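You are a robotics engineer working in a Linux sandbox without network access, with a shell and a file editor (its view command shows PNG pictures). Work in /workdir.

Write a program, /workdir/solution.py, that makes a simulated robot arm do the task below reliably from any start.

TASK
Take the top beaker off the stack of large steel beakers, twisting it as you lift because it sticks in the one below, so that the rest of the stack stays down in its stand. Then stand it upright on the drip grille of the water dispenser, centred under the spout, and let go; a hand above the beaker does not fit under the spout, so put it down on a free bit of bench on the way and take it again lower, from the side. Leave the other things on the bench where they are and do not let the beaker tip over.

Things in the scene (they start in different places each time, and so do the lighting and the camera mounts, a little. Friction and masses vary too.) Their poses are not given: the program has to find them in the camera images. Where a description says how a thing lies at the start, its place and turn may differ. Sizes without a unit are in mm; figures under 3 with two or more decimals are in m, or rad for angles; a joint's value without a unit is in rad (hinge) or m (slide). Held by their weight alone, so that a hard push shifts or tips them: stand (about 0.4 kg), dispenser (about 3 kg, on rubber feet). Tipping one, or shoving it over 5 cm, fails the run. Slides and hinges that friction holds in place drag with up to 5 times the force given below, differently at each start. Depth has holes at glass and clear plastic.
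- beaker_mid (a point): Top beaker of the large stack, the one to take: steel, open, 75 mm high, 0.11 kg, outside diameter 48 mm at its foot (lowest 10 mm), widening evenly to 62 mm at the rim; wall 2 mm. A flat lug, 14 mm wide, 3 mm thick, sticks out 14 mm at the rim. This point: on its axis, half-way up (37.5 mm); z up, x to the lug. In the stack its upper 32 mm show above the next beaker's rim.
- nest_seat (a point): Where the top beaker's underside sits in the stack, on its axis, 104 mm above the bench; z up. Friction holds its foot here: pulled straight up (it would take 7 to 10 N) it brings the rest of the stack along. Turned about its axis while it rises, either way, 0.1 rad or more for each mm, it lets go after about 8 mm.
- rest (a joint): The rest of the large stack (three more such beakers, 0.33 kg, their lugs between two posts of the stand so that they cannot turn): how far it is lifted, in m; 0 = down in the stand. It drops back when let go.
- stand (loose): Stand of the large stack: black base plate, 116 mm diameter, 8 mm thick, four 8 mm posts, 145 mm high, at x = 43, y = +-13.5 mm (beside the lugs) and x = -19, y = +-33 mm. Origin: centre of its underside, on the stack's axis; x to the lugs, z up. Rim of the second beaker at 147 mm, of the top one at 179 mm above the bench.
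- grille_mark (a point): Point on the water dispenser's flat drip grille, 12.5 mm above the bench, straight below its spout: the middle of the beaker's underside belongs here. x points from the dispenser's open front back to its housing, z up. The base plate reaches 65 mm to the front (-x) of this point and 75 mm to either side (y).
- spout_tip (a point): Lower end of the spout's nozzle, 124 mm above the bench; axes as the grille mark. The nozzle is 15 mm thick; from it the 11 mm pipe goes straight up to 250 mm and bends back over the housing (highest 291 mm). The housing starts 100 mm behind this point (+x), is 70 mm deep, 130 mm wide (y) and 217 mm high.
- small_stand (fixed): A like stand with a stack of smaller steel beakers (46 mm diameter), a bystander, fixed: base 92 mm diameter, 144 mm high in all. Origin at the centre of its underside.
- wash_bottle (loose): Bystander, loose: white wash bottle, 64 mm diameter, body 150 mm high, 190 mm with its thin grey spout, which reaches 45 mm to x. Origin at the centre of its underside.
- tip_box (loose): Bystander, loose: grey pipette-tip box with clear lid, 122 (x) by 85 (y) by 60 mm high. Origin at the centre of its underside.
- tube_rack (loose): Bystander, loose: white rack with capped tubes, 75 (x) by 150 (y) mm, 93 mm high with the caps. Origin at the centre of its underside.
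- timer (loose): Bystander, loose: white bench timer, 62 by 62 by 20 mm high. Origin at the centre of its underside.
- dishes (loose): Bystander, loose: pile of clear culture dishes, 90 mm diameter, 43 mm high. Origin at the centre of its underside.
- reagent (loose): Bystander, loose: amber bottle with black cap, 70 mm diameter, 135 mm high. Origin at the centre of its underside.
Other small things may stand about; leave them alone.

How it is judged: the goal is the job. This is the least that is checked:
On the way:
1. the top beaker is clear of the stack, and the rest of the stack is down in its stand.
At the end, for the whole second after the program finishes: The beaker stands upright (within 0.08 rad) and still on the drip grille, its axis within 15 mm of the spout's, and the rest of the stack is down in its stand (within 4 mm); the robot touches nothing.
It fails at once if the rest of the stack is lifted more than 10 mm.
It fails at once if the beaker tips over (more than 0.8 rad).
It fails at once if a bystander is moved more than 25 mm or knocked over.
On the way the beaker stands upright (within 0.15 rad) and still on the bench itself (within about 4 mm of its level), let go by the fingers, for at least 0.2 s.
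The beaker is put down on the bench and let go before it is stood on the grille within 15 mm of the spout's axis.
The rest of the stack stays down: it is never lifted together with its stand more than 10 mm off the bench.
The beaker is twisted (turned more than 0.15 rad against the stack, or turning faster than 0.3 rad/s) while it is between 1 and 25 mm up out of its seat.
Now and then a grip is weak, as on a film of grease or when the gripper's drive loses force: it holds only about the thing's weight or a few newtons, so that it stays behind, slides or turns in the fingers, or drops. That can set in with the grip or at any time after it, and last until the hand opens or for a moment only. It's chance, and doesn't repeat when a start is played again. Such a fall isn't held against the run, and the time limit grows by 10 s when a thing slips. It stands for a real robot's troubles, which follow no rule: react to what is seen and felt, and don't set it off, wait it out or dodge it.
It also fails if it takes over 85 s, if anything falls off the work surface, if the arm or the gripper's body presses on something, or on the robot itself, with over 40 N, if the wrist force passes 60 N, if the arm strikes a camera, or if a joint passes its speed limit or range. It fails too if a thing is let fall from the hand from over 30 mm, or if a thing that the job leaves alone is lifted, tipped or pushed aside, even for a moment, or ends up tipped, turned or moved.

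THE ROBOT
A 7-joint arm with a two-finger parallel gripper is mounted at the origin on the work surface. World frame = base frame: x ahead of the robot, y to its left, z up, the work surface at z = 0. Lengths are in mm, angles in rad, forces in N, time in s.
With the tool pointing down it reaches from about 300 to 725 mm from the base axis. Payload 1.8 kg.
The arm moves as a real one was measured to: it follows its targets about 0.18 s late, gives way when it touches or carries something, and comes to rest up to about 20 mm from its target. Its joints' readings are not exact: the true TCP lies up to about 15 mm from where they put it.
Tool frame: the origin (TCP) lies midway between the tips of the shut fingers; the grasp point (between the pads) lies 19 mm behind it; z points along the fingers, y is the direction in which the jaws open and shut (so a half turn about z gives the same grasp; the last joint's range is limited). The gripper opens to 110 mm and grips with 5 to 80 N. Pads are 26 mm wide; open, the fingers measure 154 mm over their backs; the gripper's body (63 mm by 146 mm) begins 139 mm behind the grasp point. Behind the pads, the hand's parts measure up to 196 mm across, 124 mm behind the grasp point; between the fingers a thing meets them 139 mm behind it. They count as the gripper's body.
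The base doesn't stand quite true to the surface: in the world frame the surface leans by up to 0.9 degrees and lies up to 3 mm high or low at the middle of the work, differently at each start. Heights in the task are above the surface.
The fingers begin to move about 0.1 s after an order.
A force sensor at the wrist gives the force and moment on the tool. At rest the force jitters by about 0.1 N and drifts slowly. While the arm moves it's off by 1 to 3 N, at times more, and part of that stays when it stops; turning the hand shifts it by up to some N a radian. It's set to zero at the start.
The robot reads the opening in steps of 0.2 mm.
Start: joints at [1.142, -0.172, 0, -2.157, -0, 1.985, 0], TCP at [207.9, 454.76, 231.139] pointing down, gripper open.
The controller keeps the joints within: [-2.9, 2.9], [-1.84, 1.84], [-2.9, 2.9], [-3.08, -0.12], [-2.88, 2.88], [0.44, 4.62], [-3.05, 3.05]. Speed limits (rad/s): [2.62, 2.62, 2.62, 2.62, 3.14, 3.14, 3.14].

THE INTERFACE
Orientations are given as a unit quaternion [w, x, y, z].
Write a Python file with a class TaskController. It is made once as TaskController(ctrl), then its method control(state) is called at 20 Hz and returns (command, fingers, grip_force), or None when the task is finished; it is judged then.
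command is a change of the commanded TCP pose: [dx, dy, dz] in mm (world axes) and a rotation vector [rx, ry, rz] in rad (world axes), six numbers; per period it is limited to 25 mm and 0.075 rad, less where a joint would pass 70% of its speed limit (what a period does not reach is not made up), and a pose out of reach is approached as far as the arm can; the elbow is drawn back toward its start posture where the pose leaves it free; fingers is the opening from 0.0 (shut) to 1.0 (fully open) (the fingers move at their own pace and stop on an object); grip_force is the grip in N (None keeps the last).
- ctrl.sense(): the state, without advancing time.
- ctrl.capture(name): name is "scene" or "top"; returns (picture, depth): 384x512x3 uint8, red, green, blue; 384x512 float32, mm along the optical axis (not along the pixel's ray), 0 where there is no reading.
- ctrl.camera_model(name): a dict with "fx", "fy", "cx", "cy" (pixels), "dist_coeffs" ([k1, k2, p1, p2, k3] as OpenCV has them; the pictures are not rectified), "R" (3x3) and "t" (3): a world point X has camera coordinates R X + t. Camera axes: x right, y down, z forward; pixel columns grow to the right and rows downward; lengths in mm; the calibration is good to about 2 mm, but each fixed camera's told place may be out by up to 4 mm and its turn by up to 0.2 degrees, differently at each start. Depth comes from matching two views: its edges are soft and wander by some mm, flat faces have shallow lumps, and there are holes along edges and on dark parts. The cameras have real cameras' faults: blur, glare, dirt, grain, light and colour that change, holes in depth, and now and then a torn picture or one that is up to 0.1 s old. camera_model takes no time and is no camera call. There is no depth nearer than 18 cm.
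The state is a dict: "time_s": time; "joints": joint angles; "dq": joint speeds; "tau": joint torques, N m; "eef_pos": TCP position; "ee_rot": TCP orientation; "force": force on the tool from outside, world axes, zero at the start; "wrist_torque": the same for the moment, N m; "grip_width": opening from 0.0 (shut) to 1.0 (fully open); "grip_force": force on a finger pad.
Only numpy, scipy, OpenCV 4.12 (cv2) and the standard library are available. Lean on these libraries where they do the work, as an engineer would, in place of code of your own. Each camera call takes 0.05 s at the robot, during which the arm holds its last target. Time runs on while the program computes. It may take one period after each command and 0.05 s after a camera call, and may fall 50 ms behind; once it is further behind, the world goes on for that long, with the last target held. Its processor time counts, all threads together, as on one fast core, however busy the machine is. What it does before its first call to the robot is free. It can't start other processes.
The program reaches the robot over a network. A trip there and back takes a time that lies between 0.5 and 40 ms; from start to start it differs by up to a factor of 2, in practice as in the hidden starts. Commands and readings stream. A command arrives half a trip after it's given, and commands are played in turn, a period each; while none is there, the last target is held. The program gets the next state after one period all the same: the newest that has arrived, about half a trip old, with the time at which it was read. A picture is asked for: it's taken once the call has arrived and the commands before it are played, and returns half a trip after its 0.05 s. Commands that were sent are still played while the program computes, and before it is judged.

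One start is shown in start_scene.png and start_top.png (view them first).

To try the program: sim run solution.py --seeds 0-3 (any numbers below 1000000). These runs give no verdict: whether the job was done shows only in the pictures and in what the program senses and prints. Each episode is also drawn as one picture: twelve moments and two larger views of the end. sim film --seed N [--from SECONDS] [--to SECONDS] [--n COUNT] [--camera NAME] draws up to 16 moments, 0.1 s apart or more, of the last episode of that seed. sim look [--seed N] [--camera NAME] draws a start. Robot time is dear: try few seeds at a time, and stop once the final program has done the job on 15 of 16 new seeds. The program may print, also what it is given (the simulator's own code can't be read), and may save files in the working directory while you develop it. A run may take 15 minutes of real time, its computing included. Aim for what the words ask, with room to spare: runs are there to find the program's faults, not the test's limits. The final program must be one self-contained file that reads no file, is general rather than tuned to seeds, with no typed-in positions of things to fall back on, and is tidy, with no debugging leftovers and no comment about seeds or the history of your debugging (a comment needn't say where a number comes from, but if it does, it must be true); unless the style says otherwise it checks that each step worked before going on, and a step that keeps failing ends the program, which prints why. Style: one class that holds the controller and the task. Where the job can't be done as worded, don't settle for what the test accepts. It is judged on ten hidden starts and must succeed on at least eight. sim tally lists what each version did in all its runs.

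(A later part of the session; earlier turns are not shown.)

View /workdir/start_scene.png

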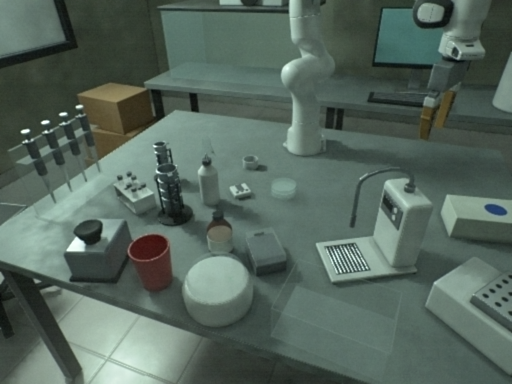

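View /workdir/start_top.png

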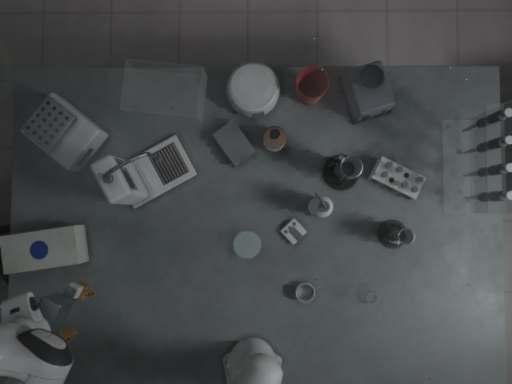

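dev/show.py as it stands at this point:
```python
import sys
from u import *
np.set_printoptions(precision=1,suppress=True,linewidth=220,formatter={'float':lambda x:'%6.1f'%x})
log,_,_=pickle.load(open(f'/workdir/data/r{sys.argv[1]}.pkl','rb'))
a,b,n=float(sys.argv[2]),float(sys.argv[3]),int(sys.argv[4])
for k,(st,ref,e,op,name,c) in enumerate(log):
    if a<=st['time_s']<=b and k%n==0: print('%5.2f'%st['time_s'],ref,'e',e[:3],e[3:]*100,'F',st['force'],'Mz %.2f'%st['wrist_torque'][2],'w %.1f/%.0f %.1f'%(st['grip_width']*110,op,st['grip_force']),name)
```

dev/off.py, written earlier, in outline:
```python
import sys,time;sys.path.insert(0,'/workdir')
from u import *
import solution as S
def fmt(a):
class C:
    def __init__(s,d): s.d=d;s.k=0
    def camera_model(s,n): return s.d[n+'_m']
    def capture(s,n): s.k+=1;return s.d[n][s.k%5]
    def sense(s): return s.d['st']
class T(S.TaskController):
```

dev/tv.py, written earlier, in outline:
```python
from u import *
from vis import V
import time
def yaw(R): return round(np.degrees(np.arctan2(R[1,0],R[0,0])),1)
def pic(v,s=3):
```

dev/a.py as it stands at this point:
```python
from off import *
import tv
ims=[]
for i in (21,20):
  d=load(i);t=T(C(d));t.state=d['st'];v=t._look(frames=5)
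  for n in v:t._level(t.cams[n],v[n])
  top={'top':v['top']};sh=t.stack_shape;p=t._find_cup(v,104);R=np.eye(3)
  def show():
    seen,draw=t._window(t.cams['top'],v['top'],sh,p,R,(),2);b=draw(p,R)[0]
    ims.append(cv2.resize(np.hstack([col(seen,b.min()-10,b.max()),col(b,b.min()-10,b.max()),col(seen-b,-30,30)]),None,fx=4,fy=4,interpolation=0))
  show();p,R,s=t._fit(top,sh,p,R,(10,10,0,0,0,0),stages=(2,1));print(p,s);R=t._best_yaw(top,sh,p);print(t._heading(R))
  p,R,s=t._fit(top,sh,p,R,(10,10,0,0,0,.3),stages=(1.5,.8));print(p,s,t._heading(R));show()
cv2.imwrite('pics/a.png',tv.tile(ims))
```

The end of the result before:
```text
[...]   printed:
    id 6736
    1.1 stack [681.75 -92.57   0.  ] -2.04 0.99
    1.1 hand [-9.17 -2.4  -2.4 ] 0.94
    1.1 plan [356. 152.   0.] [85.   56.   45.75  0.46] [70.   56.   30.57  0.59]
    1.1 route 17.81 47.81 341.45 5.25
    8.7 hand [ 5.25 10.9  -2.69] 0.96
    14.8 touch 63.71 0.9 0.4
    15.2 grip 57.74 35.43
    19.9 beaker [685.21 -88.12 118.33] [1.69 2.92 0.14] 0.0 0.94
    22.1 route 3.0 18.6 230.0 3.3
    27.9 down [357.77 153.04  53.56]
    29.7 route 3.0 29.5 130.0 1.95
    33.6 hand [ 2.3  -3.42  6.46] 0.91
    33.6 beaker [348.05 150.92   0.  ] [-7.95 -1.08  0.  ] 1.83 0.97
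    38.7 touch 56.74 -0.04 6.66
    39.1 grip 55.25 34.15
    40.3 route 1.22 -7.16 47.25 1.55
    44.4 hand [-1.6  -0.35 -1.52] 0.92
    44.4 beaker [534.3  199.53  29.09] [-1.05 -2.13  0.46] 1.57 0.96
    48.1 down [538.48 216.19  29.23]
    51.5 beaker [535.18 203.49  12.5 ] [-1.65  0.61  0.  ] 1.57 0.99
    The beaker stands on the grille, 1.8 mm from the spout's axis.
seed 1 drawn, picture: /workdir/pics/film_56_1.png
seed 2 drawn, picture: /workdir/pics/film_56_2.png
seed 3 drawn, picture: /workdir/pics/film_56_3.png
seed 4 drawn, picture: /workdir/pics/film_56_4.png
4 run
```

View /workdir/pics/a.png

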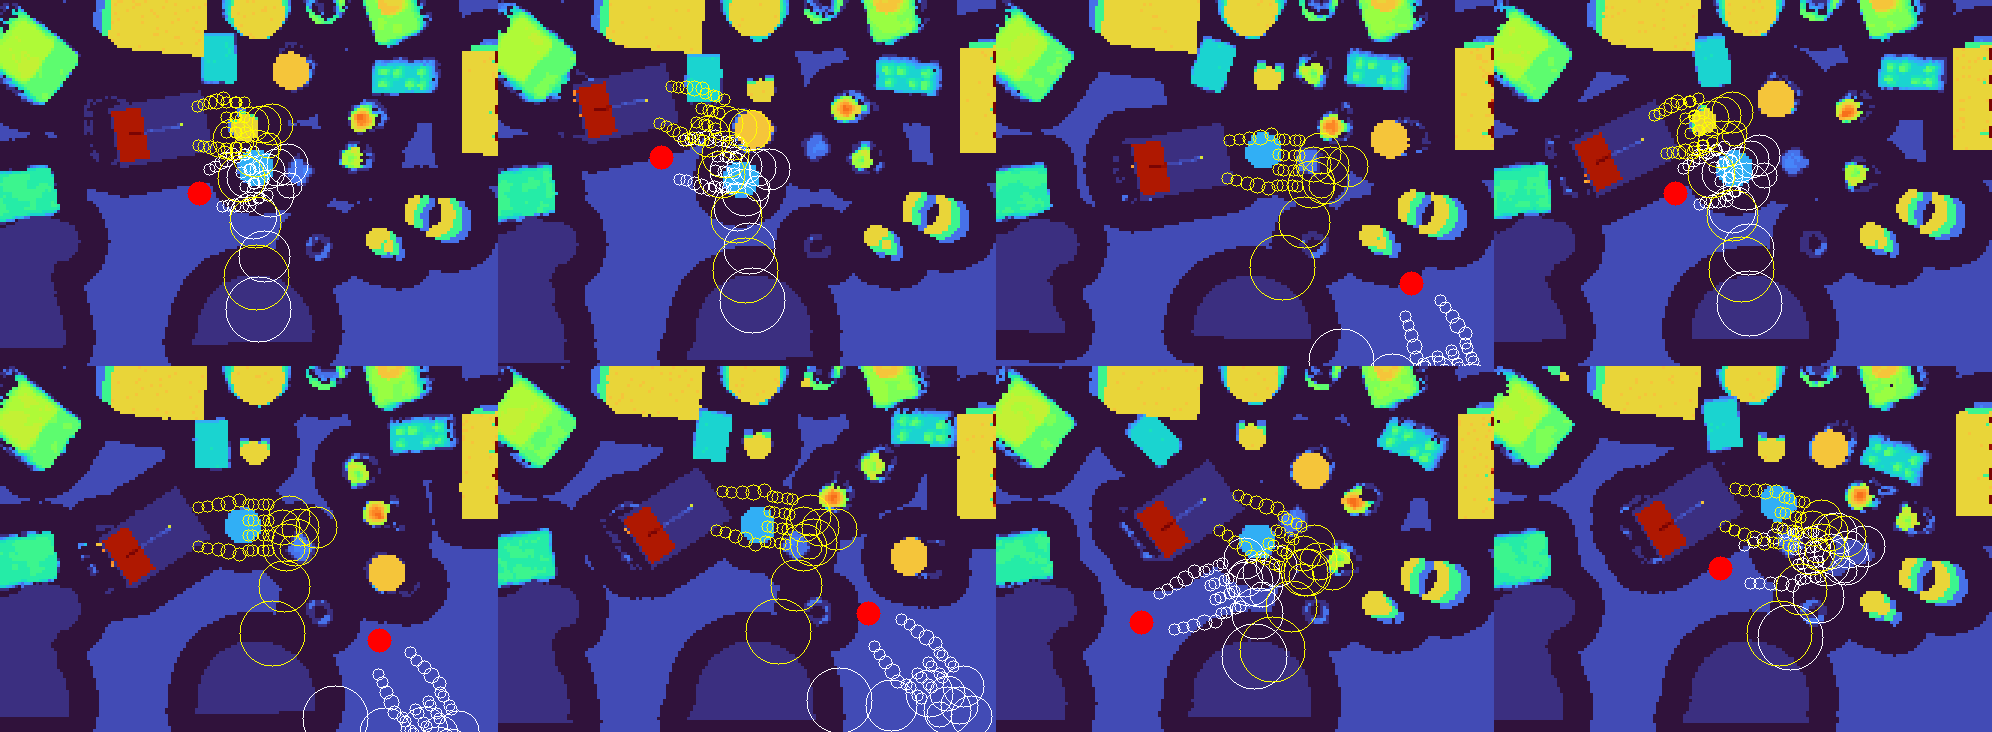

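```bash
cd /workdir; python3 dev/show.py 6727 13.8 23.5 3|cut -c1-150; echo; python3 dev/show.py 6729 16.8 23 3|cut -c1-150;echo; python3 dev/show.py 6732 13.8 19.5 3|cut -c1-150; sim film --seed 3 --from 13 --to 20 --n 8
```

```text
13.91 [ 552.4  -96.1  159.0] e [  -0.2    2.5    0.8] [   0.2   -0.1   -0.3] F [  -0.9   -0.6    0.6] Mz -0.00 w 57.7/0 35.0 move_to_bench/grasp/hold
14.06 [ 552.5  -98.7  158.2] e [   0.0    0.0   -0.0] [  -0.0    0.0    0.0] F [  -0.9   -0.5    0.4] Mz -0.01 w 57.7/0 35.0 move_to_bench/twist_out/m
14.21 [ 552.5  -98.7  158.2] e [   0.0    0.0    0.0] [  -0.0    0.0    1.0] F [  -1.1   -0.5    0.7] Mz -0.01 w 57.7/0 35.0 move_to_bench/twist_out
14.36 [ 552.5  -98.7  159.0] e [  -0.0    0.0    0.8] [   0.0   -0.0   10.0] F [  -1.2   -0.5    0.8] Mz -0.02 w 57.7/0 35.0 move_to_bench/twist_out
14.51 [ 552.5  -98.7  161.1] e [  -0.2   -0.6    2.9] [   0.1    0.0   21.8] F [  -0.7    0.3   -0.3] Mz -0.06 w 57.7/0 35.0 move_to_bench/twist_out
14.66 [ 552.5  -98.7  163.2] e [  -0.4   -1.4    5.0] [  -0.0    0.0   25.8] F [  -0.0    0.1   -0.2] Mz -0.05 w 57.7/0 35.0 move_to_bench/twist_out
14.81 [ 552.5  -98.7  165.3] e [  -0.3   -0.8    7.1] [  -0.1   -0.0   26.7] F [  -0.1    0.1   -0.8] Mz -0.03 w 57.7/0 35.0 move_to_bench/twist_out
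14.96 [ 552.5  -98.7  167.0] e [  -0.0    0.5    8.7] [  -0.2   -0.0   27.1] F [  -0.6   -0.6   -2.0] Mz -0.04 w 57.7/0 35.0 move_to_bench/twist_out
15.11 [ 552.5  -98.7  167.7] e [   0.1    1.3    9.3] [  -0.2   -0.0   27.2] F [  -0.4   -0.7   -2.3] Mz -0.02 w 57.7/0 35.0 move_to_bench/twist_out
15.26 [ 552.5  -98.7  168.4] e [   0.0    1.3    9.8] [  -0.3   -0.0   27.2] F [  -0.3    0.4   -2.8] Mz -0.03 w 57.7/0 35.0 move_to_bench/twist_out
15.41 [ 552.5  -98.7  168.8] e [  -0.1    0.9   10.1] [  -0.3   -0.0   27.2] F [   0.4   -0.2   -2.5] Mz -0.01 w 57.7/0 35.0 move_to_bench/twist_out
15.56 [ 552.5  -98.7  169.3] e [  -0.2    0.5   10.4] [  -0.4   -0.0   27.2] F [  -0.2   -0.3   -2.8] Mz -0.03 w 57.7/0 35.0 move_to_bench/twist_out
15.71 [ 552.5  -98.7  169.5] e [  -0.3    0.4   10.5] [  -0.4   -0.1   27.2] F [  -0.5   -0.0   -3.7] Mz -0.02 w 57.7/0 35.0 move_to_bench/twist_out
15.86 [ 552.5  -98.7  169.5] e [  -0.3    0.5   10.4] [  -0.4   -0.1   27.2] F [  -0.5   -0.1   -3.1] Mz -0.00 w 57.7/0 35.0 move_to_bench/twist_out
16.01 [ 552.5  -98.7  169.7] e [  -0.3    0.5   10.6] [  -0.4   -0.1   27.2] F [   0.3   -0.7   -2.9] Mz -0.01 w 57.7/0 35.0 move_to_bench/twist_out
16.16 [ 552.5  -98.7  169.8] e [  -0.3    0.5   10.6] [  -0.4   -0.1   27.2] F [  -0.1    0.8   -2.7] Mz -0.01 w 57.7/0 35.0 move_to_bench/twist_out
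16.31 [ 552.5  -98.7  169.9] e [  -0.4    0.3   10.7] [  -0.4   -0.1   27.2] F [   0.5    0.9   -2.8] Mz -0.03 w 57.7/0 35.0 move_to_bench/twist_out
16.46 [ 552.5  -98.7  170.1] e [  -0.4    0.2   10.7] [  -0.4   -0.1   27.2] F [   0.1    0.3   -3.5] Mz -0.02 w 57.7/0 35.0 move_to_bench/twist_out
16.61 [ 552.5  -98.7  170.1] e [  -0.5    0.2   10.6] [  -0.4   -0.0   27.2] F [   0.5   -0.1   -2.9] Mz -0.04 w 57.7/0 35.0 move_to_bench/twist_out
16.76 [ 552.5  -98.7  170.3] e [  -0.5    0.2   10.7] [  -0.4   -0.0   27.2] F [   0.1    0.4   -2.4] Mz -0.03 w 57.7/0 35.0 move_to_bench/twist_out
16.91 [ 552.5  -98.7  170.7] e [  -0.5    0.1   11.0] [  -0.4    0.0   27.2] F [   0.7    0.1   -2.8] Mz -0.03 w 57.7/0 35.0 move_to_bench/twist_out
17.06 [ 552.5  -98.7  170.9] e [  -0.6    0.1   11.1] [  -0.4    0.1   21.3] F [  -0.1    0.3   -2.9] Mz -0.01 w 57.7/0 35.0 move_to_bench/twist_out
17.21 [ 552.5  -98.7  170.9] e [  -0.6    0.0   10.9] [  -0.4    0.1    8.4] F [  -0.1    0.9   -3.1] Mz -0.00 w 57.7/0 35.0 move_to_bench/twist_out
17.36 [ 552.5  -98.7  171.0] e [  -0.7   -0.1   10.9] [  -0.4    0.2   -6.6] F [   0.4    0.1   -3.1] Mz -0.01 w 57.7/0 35.0 move_to_bench/twist_out
17.51 [ 552.5  -98.7  171.2] e [  -0.7   -0.1   11.2] [  -0.4    0.2  -21.3] F [   0.4    0.3   -3.1] Mz 0.03 w 57.7/0 35.0 move_to_bench/twist_out
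17.66 [ 552.5  -98.7  171.4] e [  -0.7   -0.2   11.3] [  -0.4    0.2  -27.8] F [  -0.3    0.5   -3.2] Mz 0.03 w 57.7/0 35.0 move_to_bench/twist_out
17.81 [ 552.5  -98.7  171.6] e [  -0.6   -0.2   11.4] [  -0.4    0.2  -28.6] F [   0.2    0.3   -2.9] Mz 0.02 w 57.7/0 35.0 move_to_bench/twist_out
17.96 [ 552.5  -98.7  171.9] e [  -0.4   -0.3   11.4] [  -0.4    0.1  -28.2] F [   0.3    0.5   -3.5] Mz 0.02 w 57.7/0 35.0 move_to_bench/twist_out
18.11 [ 552.5  -98.7  172.1] e [  -0.2   -1.2   11.5] [  -0.5    0.1  -27.8] F [   0.8    0.5   -3.0] Mz 0.02 w 57.7/0 35.0 move_to_bench/twist_out
18.26 [ 552.5  -98.7  172.4] e [  -0.1   -2.2   11.6] [  -0.5    0.0  -27.5] F [   0.8    0.5   -2.6] Mz 0.01 w 57.7/0 35.0 move_to_bench/twist_out
18.41 [ 552.5  -98.7  172.6] e [   0.1   -2.4   11.7] [  -0.5   -0.0  -27.3] F [   1.0   -0.4   -2.9] Mz 0.02 w 57.7/0 35.0 move_to_bench/twist_out
18.56 [ 552.5  -98.7  173.1] e [   0.5   -2.0   12.1] [  -0.5   -0.1  -27.2] F [  -0.3   -0.2   -2.4] Mz 0.03 w 57.7/0 35.0 move_to_bench/twist_out
18.71 [ 552.5  -98.7  173.6] e [   0.9   -1.3   12.5] [  -0.4   -0.2  -27.2] F [   0.2   -0.9   -2.5] Mz 0.02 w 57.7/0 35.0 move_to_bench/twist_out
18.86 [ 552.5  -98.7  174.3] e [   1.3   -0.8   12.9] [  -0.3   -0.3  -27.2] F [  -0.1    0.3   -2.5] Mz 0.01 w 57.7/0 35.0 move_to_bench/twist_out
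19.01 [ 552.5  -98.7  174.6] e [   1.7   -0.6   12.8] [  -0.3   -0.5  -27.2] F [  -0.3    0.1   -3.3] Mz 0.03 w 57.7/0 35.0 move_to_bench/twist_out
19.16 [ 552.5  -98.7  174.6] e [   1.7   -0.5   11.9] [  -0.2   -0.5  -27.2] F [  -0.8   -0.8   -3.6] Mz 0.02 w 57.7/0 35.0 move_to_bench/twist_out
19.31 [ 552.5  -98.7  174.6] e [   1.3   -0.2   11.1] [  -0.2   -0.5  -27.2] F [   0.2   -0.4   -3.3] Mz 0.01 w 57.7/0 35.0 move_to_bench/twist_out
19.46 [ 552.5  -98.7  174.7] e [   1.1   -0.0   10.4] [  -0.1   -0.4  -27.3] F [   0.2   -0.4   -2.9] Mz 0.02 w 57.7/0 35.0 move_to_bench/twist_out
19.61 [ 552.5  -98.7  175.4] e [  -0.4    0.1    8.9] [   0.0   -0.2  -27.3] F [  -0.5   -0.3   -1.0] Mz 0.01 w 57.7/0 35.0 move_to_bench/twist_out
19.76 [ 552.5  -98.7  176.2] e [  -1.6    0.9    7.5] [   0.1   -0.0  -27.2] F [   0.3   -0.5   -0.7] Mz -0.00 w 57.7/0 35.0 move_to_bench/twist_out
19.91 [ 552.5  -98.7  176.9] e [  -0.9    1.5    7.4] [   0.1   -0.2  -27.3] F [  -0.2    0.1   -1.1] Mz 0.01 w 57.7/0 35.0 move_to_bench/twist_out
20.06 [ 552.5  -98.7  177.7] e [  -0.2    1.8    7.7] [   0.1   -0.4  -27.3] F [  -1.5    0.3   -0.7] Mz 0.01 w 57.7/0 35.0 move_to_bench/twist_out
20.21 [ 552.5  -98.7  178.4] e [  -0.1    1.7    7.9] [   0.1   -0.5  -27.3] F [  -0.7    0.8   -0.9] Mz 0.00 w 57.7/0 35.0 move_to_bench/twist_out
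20.36 [ 552.5  -98.7  179.2] e [  -0.4    1.7    8.1] [   0.2   -0.5  -27.4] F [  -0.7    0.3   -0.9] Mz 0.01 w 57.7/0 35.0 move_to_bench/twist_out
20.51 [ 552.5  -98.7  179.2] e [  -0.5    1.8    7.6] [   0.2   -0.4  -16.2] F [   0.0    0.5   -0.9] Mz -0.01 w 57.7/0 35.0 move_to_bench/twist_out/m
20.66 [ 552.5  -98.7  179.2] e [  -0.6    1.7    7.5] [   0.3   -0.4  -12.0] F [  -0.8   -0.1   -1.2] Mz -0.01 w 57.7/0 35.0 move_to_bench/twist_out/m
20.81 [ 552.5  -98.7  179.2] e [  -0.6    1.7    7.5] [   0.3   -0.4   -5.9] F [  -0.7    0.2   -1.1] Mz -0.01 w 57.7/0 35.0 move_to_bench/twist_out/h
20.96 [ 552.5  -98.7  179.2] e [  -0.6    1.6    7.5] [   0.3   -0.4   -2.0] F [  -0.4    0.6   -1.3] Mz -0.02 w 57.7/0 35.0 move_to_bench/twist_out/h
21.35 [ 552.5  -98.7  171.7] e [  -0.7    1.6   -0.1] [   0.3   -0.4   -0.3] F [  -0.3    0.7   -1.2] Mz -0.01 w 57.7/0 35.0 move_to_bench/twist_out/m
21.50 [ 552.5  -98.7  171.8] e [  -0.7    1.6   -0.0] [   0.3   -0.4   -0.2] F [  -0.4    0.6   -1.0] Mz -0.01 w 57.7/0 35.0 move_to_bench
21.65 [ 552.5  -98.7  172.7] e [  -0.7    1.6    0.9] [   0.3   -0.4   -0.2] F [  -0.3    0.8   -1.2] Mz -0.01 w 57.7/0 35.0 move_to_bench
21.80 [ 552.5  -98.7  174.4] e [  -0.8    1.7    2.2] [   0.3   -0.3   -0.1] F [  -0.4    0.6   -0.9] Mz -0.00 w 57.7/0 35.0 move_to_bench
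21.95 [ 552.5  -98.7  176.2] e [  -1.1    1.7    2.8] [   0.4   -0.1   -0.1] F [  -0.5    0.4   -1.3] Mz -0.00 w 57.7/0 35.0 move_to_bench
22.10 [ 552.5  -98.7  178.0] e [  -1.3    1.7    2.9] [   0.4    0.2   -0.0] F [  -0.4    0.4   -1.0] Mz -0.01 w 57.7/0 35.0 move_to_bench
22.25 [ 552.5  -98.7  179.7] e [  -0.6    1.6    2.9] [   0.4    0.2   -0.0] F [  -0.1    0.3   -1.0] Mz -0.01 w 57.7/0 35.0 move_to_bench
22.40 [ 552.5  -98.7  180.6] e [   0.4    1.3    2.2] [   0.4    0.1   -0.0] F [  -0.7    0.5   -1.0] Mz 0.00 w 57.7/0 35.0 move_to_bench
22.55 [ 552.5  -98.7  182.4] e [   0.9    0.8    2.9] [   0.2    0.0    0.0] F [  -0.6    0.2   -1.0] Mz -0.01 w 57.7/0 35.0 move_to_bench/twist_out
22.70 [ 552.5  -98.7  189.5] e [   1.1    0.1    9.2] [   0.1    0.0   -0.0] F [  -0.6   -0.0   -1.0] Mz -0.02 w 57.7/0 35.0 move_to_bench/twist_out
22.85 [ 552.5  -98.7  200.0] e [   1.7   -0.5   17.7] [   0.1   -0.1   -0.0] F [  -0.3    0.3   -1.6] Mz 0.00 w 57.7/0 35.0 move_to_bench/twist_out
23.00 [ 552.5  -98.7  210.6] e [   1.8   -0.8   20.7] [   0.0   -0.3   -0.0] F [  -0.4    0.4   -1.0] Mz -0.01 w 57.7/0 35.0 move_to_bench/twist_out
23.15 [ 552.5  -98.7  221.2] e [   1.1   -0.7   19.1] [   0.0   -0.1   -0.0] F [  -0.6   -0.0   -1.3] Mz -0.00 w 57.7/0 35.0 move_to_bench/twist_out
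23.30 [ 552.5  -98.7  228.2] e [   0.5   -0.7   13.6] [   0.0    0.1   -0.0] F [  -0.4    0.5   -0.5] Mz 0.01 w 57.7/0 35.0 move_to_bench/twist_out
23.45 [ 552.5  -98.7  230.0] e [   0.2   -0.8    5.1] [   0.0    0.2   -0.0] F [  -0.8    0.5   -0.4] Mz -0.01 w 57.7/0 35.0 move_to_bench

16.94 [ 554.3 -275.3  158.8] e [   0.0    0.0    0.0] [  -0.0    0.0   -0.0] F [   0.1    0.0    0.0] Mz -0.01 w 57.7/0 34.9 move_to_bench/twist_out/m
17.09 [ 554.3 -275.3  158.9] e [   0.0    0.0    0.1] [  -0.0    0.0   -3.0] F [   0.0   -0.2   -0.0] Mz -0.02 w 57.7/0 34.9 move_to_bench/twist_out
17.24 [ 554.3 -275.3  160.3] e [   0.0    0.1    1.5] [  -0.0    0.0  -14.9] F [   0.1    0.4    0.0] Mz 0.03 w 57.7/0 34.9 move_to_bench/twist_out
17.39 [ 554.3 -275.3  162.4] e [   0.3    0.1    3.6] [  -0.0   -0.1  -24.5] F [   0.0    0.1   -1.0] Mz 0.05 w 57.7/0 34.9 move_to_bench/twist_out
17.54 [ 554.3 -275.3  163.6] e [   1.0   -0.2    4.7] [  -0.2   -0.3  -27.0] F [   0.4    0.3   -1.8] Mz 0.02 w 57.7/0 34.9 move_to_bench/twist_out
17.69 [ 554.3 -275.3  164.4] e [   2.0    0.5    5.3] [  -0.4   -0.5  -27.5] F [  -0.2   -0.1   -2.5] Mz 0.02 w 57.7/0 34.9 move_to_bench/twist_out
17.84 [ 554.3 -275.3  165.1] e [   2.6    2.3    5.9] [  -0.2   -0.7  -27.6] F [   0.1    0.3   -2.3] Mz 0.02 w 57.7/0 34.9 move_to_bench/twist_out
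17.99 [ 554.3 -275.3  165.9] e [   2.6    3.1    6.4] [  -0.0   -0.8  -27.5] F [  -0.6   -0.6   -2.7] Mz 0.03 w 57.7/0 34.9 move_to_bench/twist_out
18.14 [ 554.3 -275.3  166.6] e [   2.3    2.6    7.0] [   0.2   -0.9  -27.5] F [   0.2    0.2   -3.5] Mz 0.02 w 57.7/0 35.0 move_to_bench/twist_out
18.29 [ 554.3 -275.3  167.1] e [   1.9    2.2    7.4] [   0.4   -1.0  -27.5] F [   0.1    0.3   -3.3] Mz 0.02 w 57.7/0 35.0 move_to_bench/twist_out
18.44 [ 554.3 -275.3  167.6] e [   1.6    1.8    7.7] [   0.4   -0.9  -27.5] F [   0.0    0.4   -2.9] Mz 0.03 w 57.7/0 35.0 move_to_bench/twist_out
18.59 [ 554.3 -275.3  167.8] e [   1.3    1.4    7.8] [   0.2   -0.7  -27.4] F [  -0.4   -0.1   -4.1] Mz 0.02 w 57.7/0 35.0 move_to_bench/twist_out
18.74 [ 554.3 -275.3  168.3] e [   1.0    1.1    8.2] [   0.1   -0.6  -27.3] F [   0.2    0.9   -3.3] Mz 0.03 w 57.7/0 35.0 move_to_bench/twist_out
18.89 [ 554.3 -275.3  168.8] e [   0.8    0.7    8.6] [   0.1   -0.6  -27.3] F [  -0.1   -0.1   -3.9] Mz 0.02 w 57.7/0 35.0 move_to_bench/twist_out
19.04 [ 554.3 -275.3  169.1] e [   0.5    0.3    8.9] [   0.1   -0.6  -27.3] F [  -0.6   -0.1   -3.6] Mz 0.03 w 57.7/0 34.9 move_to_bench/twist_out
19.19 [ 554.3 -275.3  169.6] e [   0.3    0.0    9.3] [   0.2   -0.7  -27.3] F [  -0.4   -0.3   -2.5] Mz 0.02 w 57.7/0 34.9 move_to_bench/twist_out
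19.34 [ 554.3 -275.3  170.4] e [   0.2    0.1    9.9] [   0.3   -0.7  -27.3] F [  -0.7   -0.2   -2.9] Mz 0.02 w 57.7/0 34.9 move_to_bench/twist_out
19.49 [ 554.3 -275.3  171.0] e [  -0.0    0.3   10.3] [   0.5   -0.7  -27.3] F [  -0.4   -0.4   -3.4] Mz 0.03 w 57.7/0 34.9 move_to_bench/twist_out
19.64 [ 554.3 -275.3  171.4] e [  -0.4    0.5   10.3] [   0.7   -0.6  -27.2] F [   0.1   -0.6   -3.7] Mz 0.02 w 57.7/0 35.0 move_to_bench/twist_out
19.79 [ 554.3 -275.3  171.8] e [  -0.7    0.6   10.1] [   0.8   -0.6  -27.2] F [  -0.6    0.2   -3.1] Mz 0.01 w 57.7/0 35.0 move_to_bench/twist_out
19.94 [ 554.3 -275.3  172.3] e [  -0.9    0.6   10.0] [   0.9   -0.5  -27.2] F [  -0.3    0.4   -3.7] Mz 0.03 w 57.7/0 35.0 move_to_bench/twist_out
20.09 [ 554.3 -275.3  172.9] e [  -1.1    0.7    9.9] [   1.0   -0.5  -27.2] F [  -0.4    0.6   -3.2] Mz 0.02 w 57.7/0 35.0 move_to_bench/twist_out
20.24 [ 554.3 -275.3  173.5] e [  -1.3    0.7    9.8] [   1.1   -0.4  -27.2] F [   0.0    0.3   -3.5] Mz 0.02 w 57.7/0 35.0 move_to_bench/twist_out
20.39 [ 554.3 -275.3  174.2] e [  -2.1    0.4    8.8] [   1.2   -0.0  -27.2] F [  -0.2    0.9   -1.6] Mz -0.00 w 57.7/0 34.9 move_to_bench/twist_out
20.54 [ 554.3 -275.3  174.5] e [  -3.0    0.8    5.5] [   1.5    0.5  -21.2] F [  -0.1    0.5   -1.8] Mz 0.00 w 57.7/0 34.9 move_to_bench/twist_out
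20.69 [ 554.3 -275.3  174.5] e [  -3.1    1.4    3.9] [   1.6    0.8   -8.3] F [   0.4    0.8   -1.7] Mz -0.01 w 57.7/0 34.9 move_to_bench/twist_out
20.84 [ 554.3 -275.3  174.8] e [  -3.2    1.4    4.1] [   1.4    1.0    6.7] F [  -0.4   -0.1   -1.2] Mz 0.01 w 57.7/0 34.9 move_to_bench/twist_out
20.99 [ 554.3 -275.3  175.5] e [  -3.0    0.9    5.0] [   1.2    1.0   21.4] F [  -0.0    0.1   -1.2] Mz -0.02 w 57.7/0 34.9 move_to_bench/twist_out
21.14 [ 554.3 -275.3  176.3] e [  -1.2   -0.1    6.4] [   0.8    0.5   27.7] F [  -0.5   -0.1   -1.2] Mz -0.01 w 57.7/0 34.9 move_to_bench/twist_out
21.29 [ 554.3 -275.3  177.0] e [   0.5   -0.1    7.7] [   0.3    0.2   28.7] F [   0.6    0.2   -1.0] Mz -0.02 w 57.7/0 34.9 move_to_bench/twist_out
21.44 [ 554.3 -275.3  177.8] e [   0.9    0.7    7.8] [  -0.1    0.3   28.6] F [   0.2   -1.1   -1.4] Mz -0.03 w 57.7/0 34.9 move_to_bench/twist_out
21.59 [ 554.3 -275.3  178.5] e [   0.5   -0.5    6.9] [  -0.6    0.2   28.2] F [  -0.3   -1.4   -1.2] Mz -0.04 w 57.7/0 34.9 move_to_bench/twist_out
21.74 [ 554.3 -275.3  178.5] e [  -0.4   -2.9    5.3] [  -1.0    0.1   16.7] F [  -0.1   -0.6   -0.5] Mz -0.02 w 57.7/0 34.9 move_to_bench/twist_out/m
21.89 [ 554.3 -275.3  178.5] e [  -0.9   -4.0    4.4] [  -1.3    0.2   12.4] F [   0.5   -1.4   -0.3] Mz -0.01 w 57.7/0 34.9 move_to_bench/twist_out/m
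22.04 [ 554.3 -275.3  178.5] e [  -0.8   -3.6    4.4] [  -1.1    0.1    6.0] F [  -0.2   -0.4   -1.0] Mz 0.01 w 57.7/0 34.9 move_to_bench/twist_out/ho
22.19 [ 554.3 -275.3  178.5] e [  -0.6   -3.4    4.4] [  -0.8   -0.0    2.0] F [  -0.4    0.1   -0.9] Mz 0.00 w 57.7/0 34.9 move_to_bench/twist_out/ho
22.57 [ 554.3 -275.3  174.1] e [   0.2   -2.1    0.0] [  -0.4   -0.3    0.2] F [  -0.2   -0.2   -1.1] Mz 0.00 w 57.7/0 34.9 move_to_bench/twist_out/me
22.73 [ 554.3 -275.3  174.2] e [   0.2   -2.0    0.1] [  -0.4   -0.3    0.2] F [  -0.4    0.1   -1.0] Mz 0.00 w 57.7/0 34.9 move_to_bench
22.88 [ 554.3 -275.3  175.1] e [   0.2   -2.0    1.0] [  -0.4   -0.3    0.1] F [  -0.4    0.2   -1.2] Mz 0.00 w 57.7/0 34.9 move_to_bench

13.88 [ 623.4 -147.0  158.8] e [   0.0   -0.0    0.0] [  -0.0   -0.0    0.0] F [   0.4    0.0   -0.6] Mz -0.01 w 57.7/0 34.9 move_to_bench/twist_out/m
14.03 [ 623.4 -147.0  158.9] e [   0.0   -0.0    0.2] [  -0.0   -0.0   -3.0] F [   0.2   -0.3   -0.4] Mz -0.00 w 57.7/0 34.9 move_to_bench/twist_out
14.18 [ 623.4 -147.0  160.3] e [   0.0   -0.0    1.5] [  -0.0    0.0  -14.1] F [  -0.2    0.0   -0.2] Mz 0.05 w 57.7/0 34.9 move_to_bench/twist_out
14.33 [ 623.4 -147.0  162.4] e [   0.0   -0.0    3.7] [  -0.0    0.0  -22.4] F [   0.2    0.1   -0.2] Mz 0.04 w 57.7/0 34.9 move_to_bench/twist_out
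14.48 [ 623.4 -147.0  164.5] e [   0.0   -0.0    5.8] [  -0.1    0.0  -25.0] F [   0.2    0.1   -1.5] Mz 0.04 w 57.7/0 34.9 move_to_bench/twist_out
14.63 [ 623.4 -147.0  166.6] e [  -0.0   -0.2    7.9] [  -0.1    0.0  -26.3] F [  -0.0   -0.4   -0.7] Mz 0.03 w 57.7/0 34.9 move_to_bench/twist_out
14.78 [ 623.4 -147.0  168.7] e [  -0.1   -0.3    9.9] [   0.1    0.0  -27.0] F [  -0.0   -0.4   -2.0] Mz 0.02 w 57.7/0 34.9 move_to_bench/twist_out
14.93 [ 623.4 -147.0  170.4] e [  -0.2   -0.1   11.3] [   0.4   -0.0  -27.3] F [  -0.5   -0.4   -2.6] Mz 0.02 w 57.7/0 34.9 move_to_bench/twist_out
15.08 [ 623.4 -147.0  171.1] e [   0.6    0.6   11.6] [   0.6   -0.3  -27.4] F [  -0.2   -0.6   -3.6] Mz 0.02 w 57.7/0 35.0 move_to_bench/twist_out
15.23 [ 623.4 -147.0  171.9] e [   1.7    1.7   11.4] [   0.7   -0.6  -27.5] F [  -0.9   -0.6   -4.1] Mz 0.03 w 57.7/0 35.0 move_to_bench/twist_out
15.38 [ 623.4 -147.0  172.5] e [   2.0    2.9   10.7] [   0.9   -0.8  -27.5] F [   0.6    0.3   -3.5] Mz 0.02 w 57.7/0 34.9 move_to_bench/twist_out
15.53 [ 623.4 -147.0  173.2] e [   1.6    3.7   10.3] [   1.1   -0.7  -27.5] F [   0.5   -0.7   -3.4] Mz 0.02 w 57.7/0 34.9 move_to_bench/twist_out
15.68 [ 623.4 -147.0  173.9] e [   1.1    3.7   10.1] [   1.1   -0.6  -27.5] F [   0.5   -0.1   -3.6] Mz 0.01 w 57.7/0 34.9 move_to_bench/twist_out
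15.83 [ 623.4 -147.0  174.6] e [   0.4    2.6   10.2] [   0.8   -0.3  -27.4] F [  -0.2   -0.3   -4.1] Mz 0.02 w 57.7/0 34.9 move_to_bench/twist_out
15.98 [ 623.4 -147.0  175.3] e [  -0.5    2.1    9.3] [   0.5   -0.0  -27.3] F [   0.2   -1.2   -1.8] Mz -0.00 w 57.7/0 34.9 move_to_bench/twist_out
16.13 [ 623.4 -147.0  176.1] e [  -1.9    1.2    8.3] [   0.4    0.3  -27.2] F [   0.1   -0.4   -1.7] Mz 0.00 w 57.7/0 34.9 move_to_bench/twist_out
16.28 [ 623.4 -147.0  176.8] e [  -1.8    0.9    8.6] [   0.4    0.3  -27.3] F [  -0.1   -0.6   -1.0] Mz 0.01 w 57.7/0 34.9 move_to_bench/twist_out
16.43 [ 623.4 -147.0  177.6] e [  -1.5    0.9    9.3] [   0.4    0.2  -27.3] F [  -1.4   -0.3   -1.0] Mz 0.01 w 57.7/0 34.9 move_to_bench/twist_out
16.58 [ 623.4 -147.0  178.3] e [  -1.1    1.6    9.7] [   0.4    0.2  -27.3] F [  -0.7   -0.3   -1.1] Mz 0.01 w 57.7/0 34.9 move_to_bench/twist_out
16.73 [ 623.4 -147.0  179.1] e [  -0.7    1.5    9.7] [   0.4    0.2  -27.2] F [  -0.4   -0.8   -1.6] Mz 0.01 w 57.7/0 34.9 move_to_bench/twist_out
16.88 [ 623.4 -147.0  179.8] e [  -0.3    1.5    9.4] [   0.5    0.2  -27.3] F [  -0.8   -0.2   -2.1] Mz 0.02 w 57.7/0 34.9 move_to_bench/twist_out
17.03 [ 623.4 -147.0  180.6] e [  -0.1    1.5    9.3] [   0.5    0.2  -27.3] F [  -0.8   -0.6   -0.7] Mz 0.02 w 57.7/0 34.9 move_to_bench/twist_out
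17.18 [ 623.4 -147.0  180.8] e [  -0.2    1.1    8.7] [   0.5    0.3  -19.1] F [  -0.4   -0.1   -2.0] Mz 0.01 w 57.7/0 34.9 move_to_bench/twist_out/mo
17.33 [ 623.4 -147.0  180.8] e [  -0.2    0.6    8.1] [   0.5    0.4  -13.5] F [  -0.7   -1.0   -1.7] Mz -0.00 w 57.7/0 34.9 move_to_bench/twist_out/m
17.48 [ 623.4 -147.0  180.8] e [  -0.0    0.3    7.9] [   0.4    0.4   -8.2] F [  -0.5   -0.9   -1.8] Mz 0.01 w 57.7/0 34.9 move_to_bench/twist_out/ho
17.63 [ 623.4 -147.0  180.8] e [   0.2    0.2    7.9] [   0.4    0.3   -3.1] F [  -0.5   -1.0   -1.4] Mz -0.00 w 57.7/0 34.9 move_to_bench/twist_out/h
17.78 [ 623.4 -147.0  172.9] e [   0.7    0.3    0.1] [   0.3    0.2   -0.4] F [  -0.5   -0.7   -1.3] Mz 0.01 w 57.7/0 34.9 move_to_bench/twist_out/me
18.14 [ 623.4 -147.0  172.9] e [   0.7    0.3    0.1] [   0.3    0.2   -0.3] F [  -0.4   -1.0   -1.4] Mz 0.02 w 57.7/0 34.9 move_to_bench/twist_out/me
18.29 [ 623.4 -147.0  173.5] e [   0.7    0.1    0.8] [   0.2    0.2   -0.2] F [  -0.3   -0.7   -1.1] Mz 0.00 w 57.7/0 34.9 move_to_bench
18.44 [ 623.4 -147.0  175.0] e [   0.7    0.1    2.3] [  -0.0    0.2   -0.0] F [  -0.5   -0.9   -1.4] Mz 0.00 w 57.7/0 34.9 move_to_bench
18.59 [ 623.4 -147.0  176.8] e [   0.8   -0.3    3.6] [  -0.3    0.2    0.1] F [  -0.3   -0.9   -1.4] Mz 0.00 w 57.7/0 34.9 move_to_bench
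18.74 [ 623.4 -147.0  178.6] e [   0.4   -1.3    3.8] [  -0.5    0.1    0.1] F [  -0.6   -0.7   -1.8] Mz -0.00 w 57.7/0 34.9 move_to_bench
18.89 [ 623.4 -147.0  180.4] e [  -0.4   -2.1    3.5] [  -0.7    0.2    0.1] F [  -0.3   -0.8   -1.5] Mz 0.00 w 57.7/0 34.9 move_to_bench
19.04 [ 623.4 -147.0  181.6] e [  -0.8   -2.5    2.6] [  -0.9    0.2    0.2] F [  -0.5   -0.9   -1.5] Mz 0.02 w 57.7/0 34.9 move_to_bench
19.19 [ 623.4 -147.0  182.5] e [  -1.0   -2.6    1.8] [  -1.0    0.3    0.2] F [  -0.7   -1.0   -1.5] Mz 0.00 w 57.7/0 34.9 move_to_bench/twist_out
19.34 [ 623.4 -147.0  187.6] e [  -1.0   -2.7    5.9] [  -1.1    0.3    0.2] F [  -0.6   -1.2   -1.4] Mz 0.01 w 57.7/0 34.9 move_to_bench/twist_out
19.49 [ 623.4 -147.0  197.4] e [  -0.8   -2.6   14.0] [  -1.1    0.2    0.2] F [  -0.3   -1.0   -1.9] Mz 0.00 w 57.7/0 34.9 move_to_bench/twist_out
picture: /workdir/pics/part_0_3.png
```

View /workdir/pics/part_0_3.png

```bash
cd /workdir; cat > dev/rep.py <<'E'
from off import *
import tv
def restore(pid,k):
    log,looks,keep=pickle.load(open(f'/workdir/data/r{pid}.pkl','rb'))
    t=T(C(load(0)));t.__dict__.update(keep);t.state,v,t.offset=looks[k];t._reset_reference();t.beaker=(t.stack[0]+[0,0,104],t.stack[1]);return t,v
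def pic(t,v,n,sh,p,R,others,s=4):
    seen,draw=t._window(t.cams[n],v[n],sh,p,R,others,2);b=draw(p,R)[0]
    return cv2.resize(np.hstack([col(seen,b.min()-10,b.max()),col(b,b.min()-10,b.max()),col(seen-b,-20,20)]),None,fx=s,fy=s,interpolation=0)
E
cat > dev/a.py <<'E'
from rep import *
ims=[]
for pid in (6727,6729,6732,6736):
    t,v=restore(pid,2);p,R=t._pose();f,_,s=t._fit_beaker(v,p-[0,0,55],8);print((f-p)@R,t._heading(R))
    p2,R2,s=t._fit(v,t._hand_shape(),p,R,(10,10,10,.007,.007,.007),t._fixtures()+[(t.beaker_shape,f,R)],fine=1);print('hand',p2-p,s)
    print('stand',t._fit(v,t.stack_shape[:-2],*t.stack,(10,10,0,0,0,.3),[(t.beaker_shape,f,R)])[0]-t.stack[0])
    ims.append(pic(t,v,'scene',t.beaker_shape[:1],f,np.eye(3),t._fixtures()+[(t._hand_shape(),p,R)],6))
cv2.imwrite('pics/a.png',tv.tile(ims))
E
python3 dev/a.py
```

View /workdir/pics/a.png

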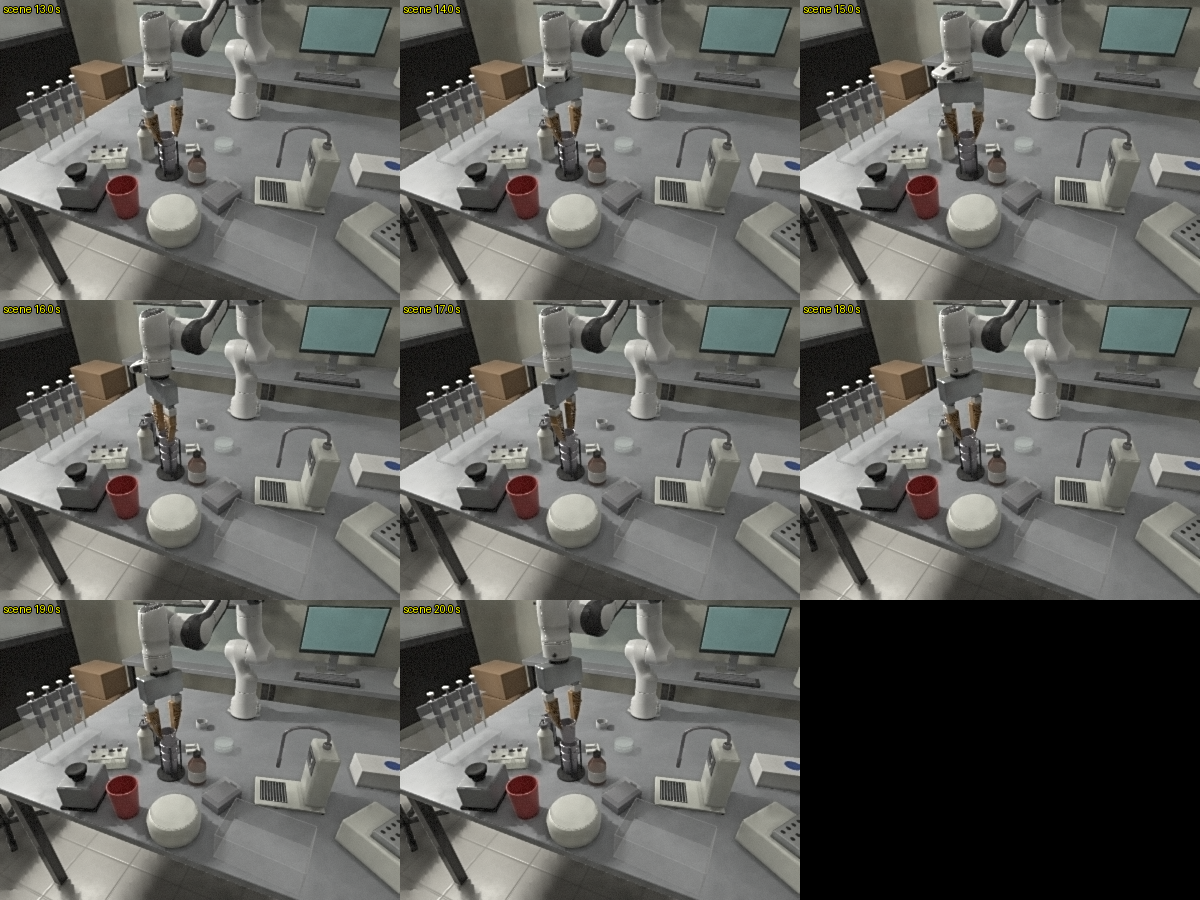

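```text
   beaker [552.1 -98.4 117.4] [-1.1  1.9  0.7] 0.0 0.95
[-2.1 -1.  54.3] -0.7535743201502765
hand [1.  1.2 0.1] 0.9225806451612903
stand [2.  4.1 0. ]
   beaker [ 557.2 -265.7  121.5] [3.  7.3 2.4] 0.0 0.87
[-7.6  1.5 52.6] -2.186452647250387
hand [ 0.8  0.5 -1.5] 0.919449081803005
stand [7.3 8.8 0. ]
   beaker [ 624.3 -136.   118.6] [ 1.6 11.3  0.8] 0.0 0.96
[-11.    3.6  54.2] -2.026936879742108
hand [0.4 0.3 0.1] 0.9239313362504208
stand [-3.5  4.2  0. ]
   beaker [685.2 -88.1 118.3] [1.7 2.9 0.1] 0.0 0.94
[-2.9  1.1 54.9] -2.5971047722421803
hand [ 0.5 -0.1  1. ] 0.9225181598062954
stand [-3.6  7.8  0. ]
```

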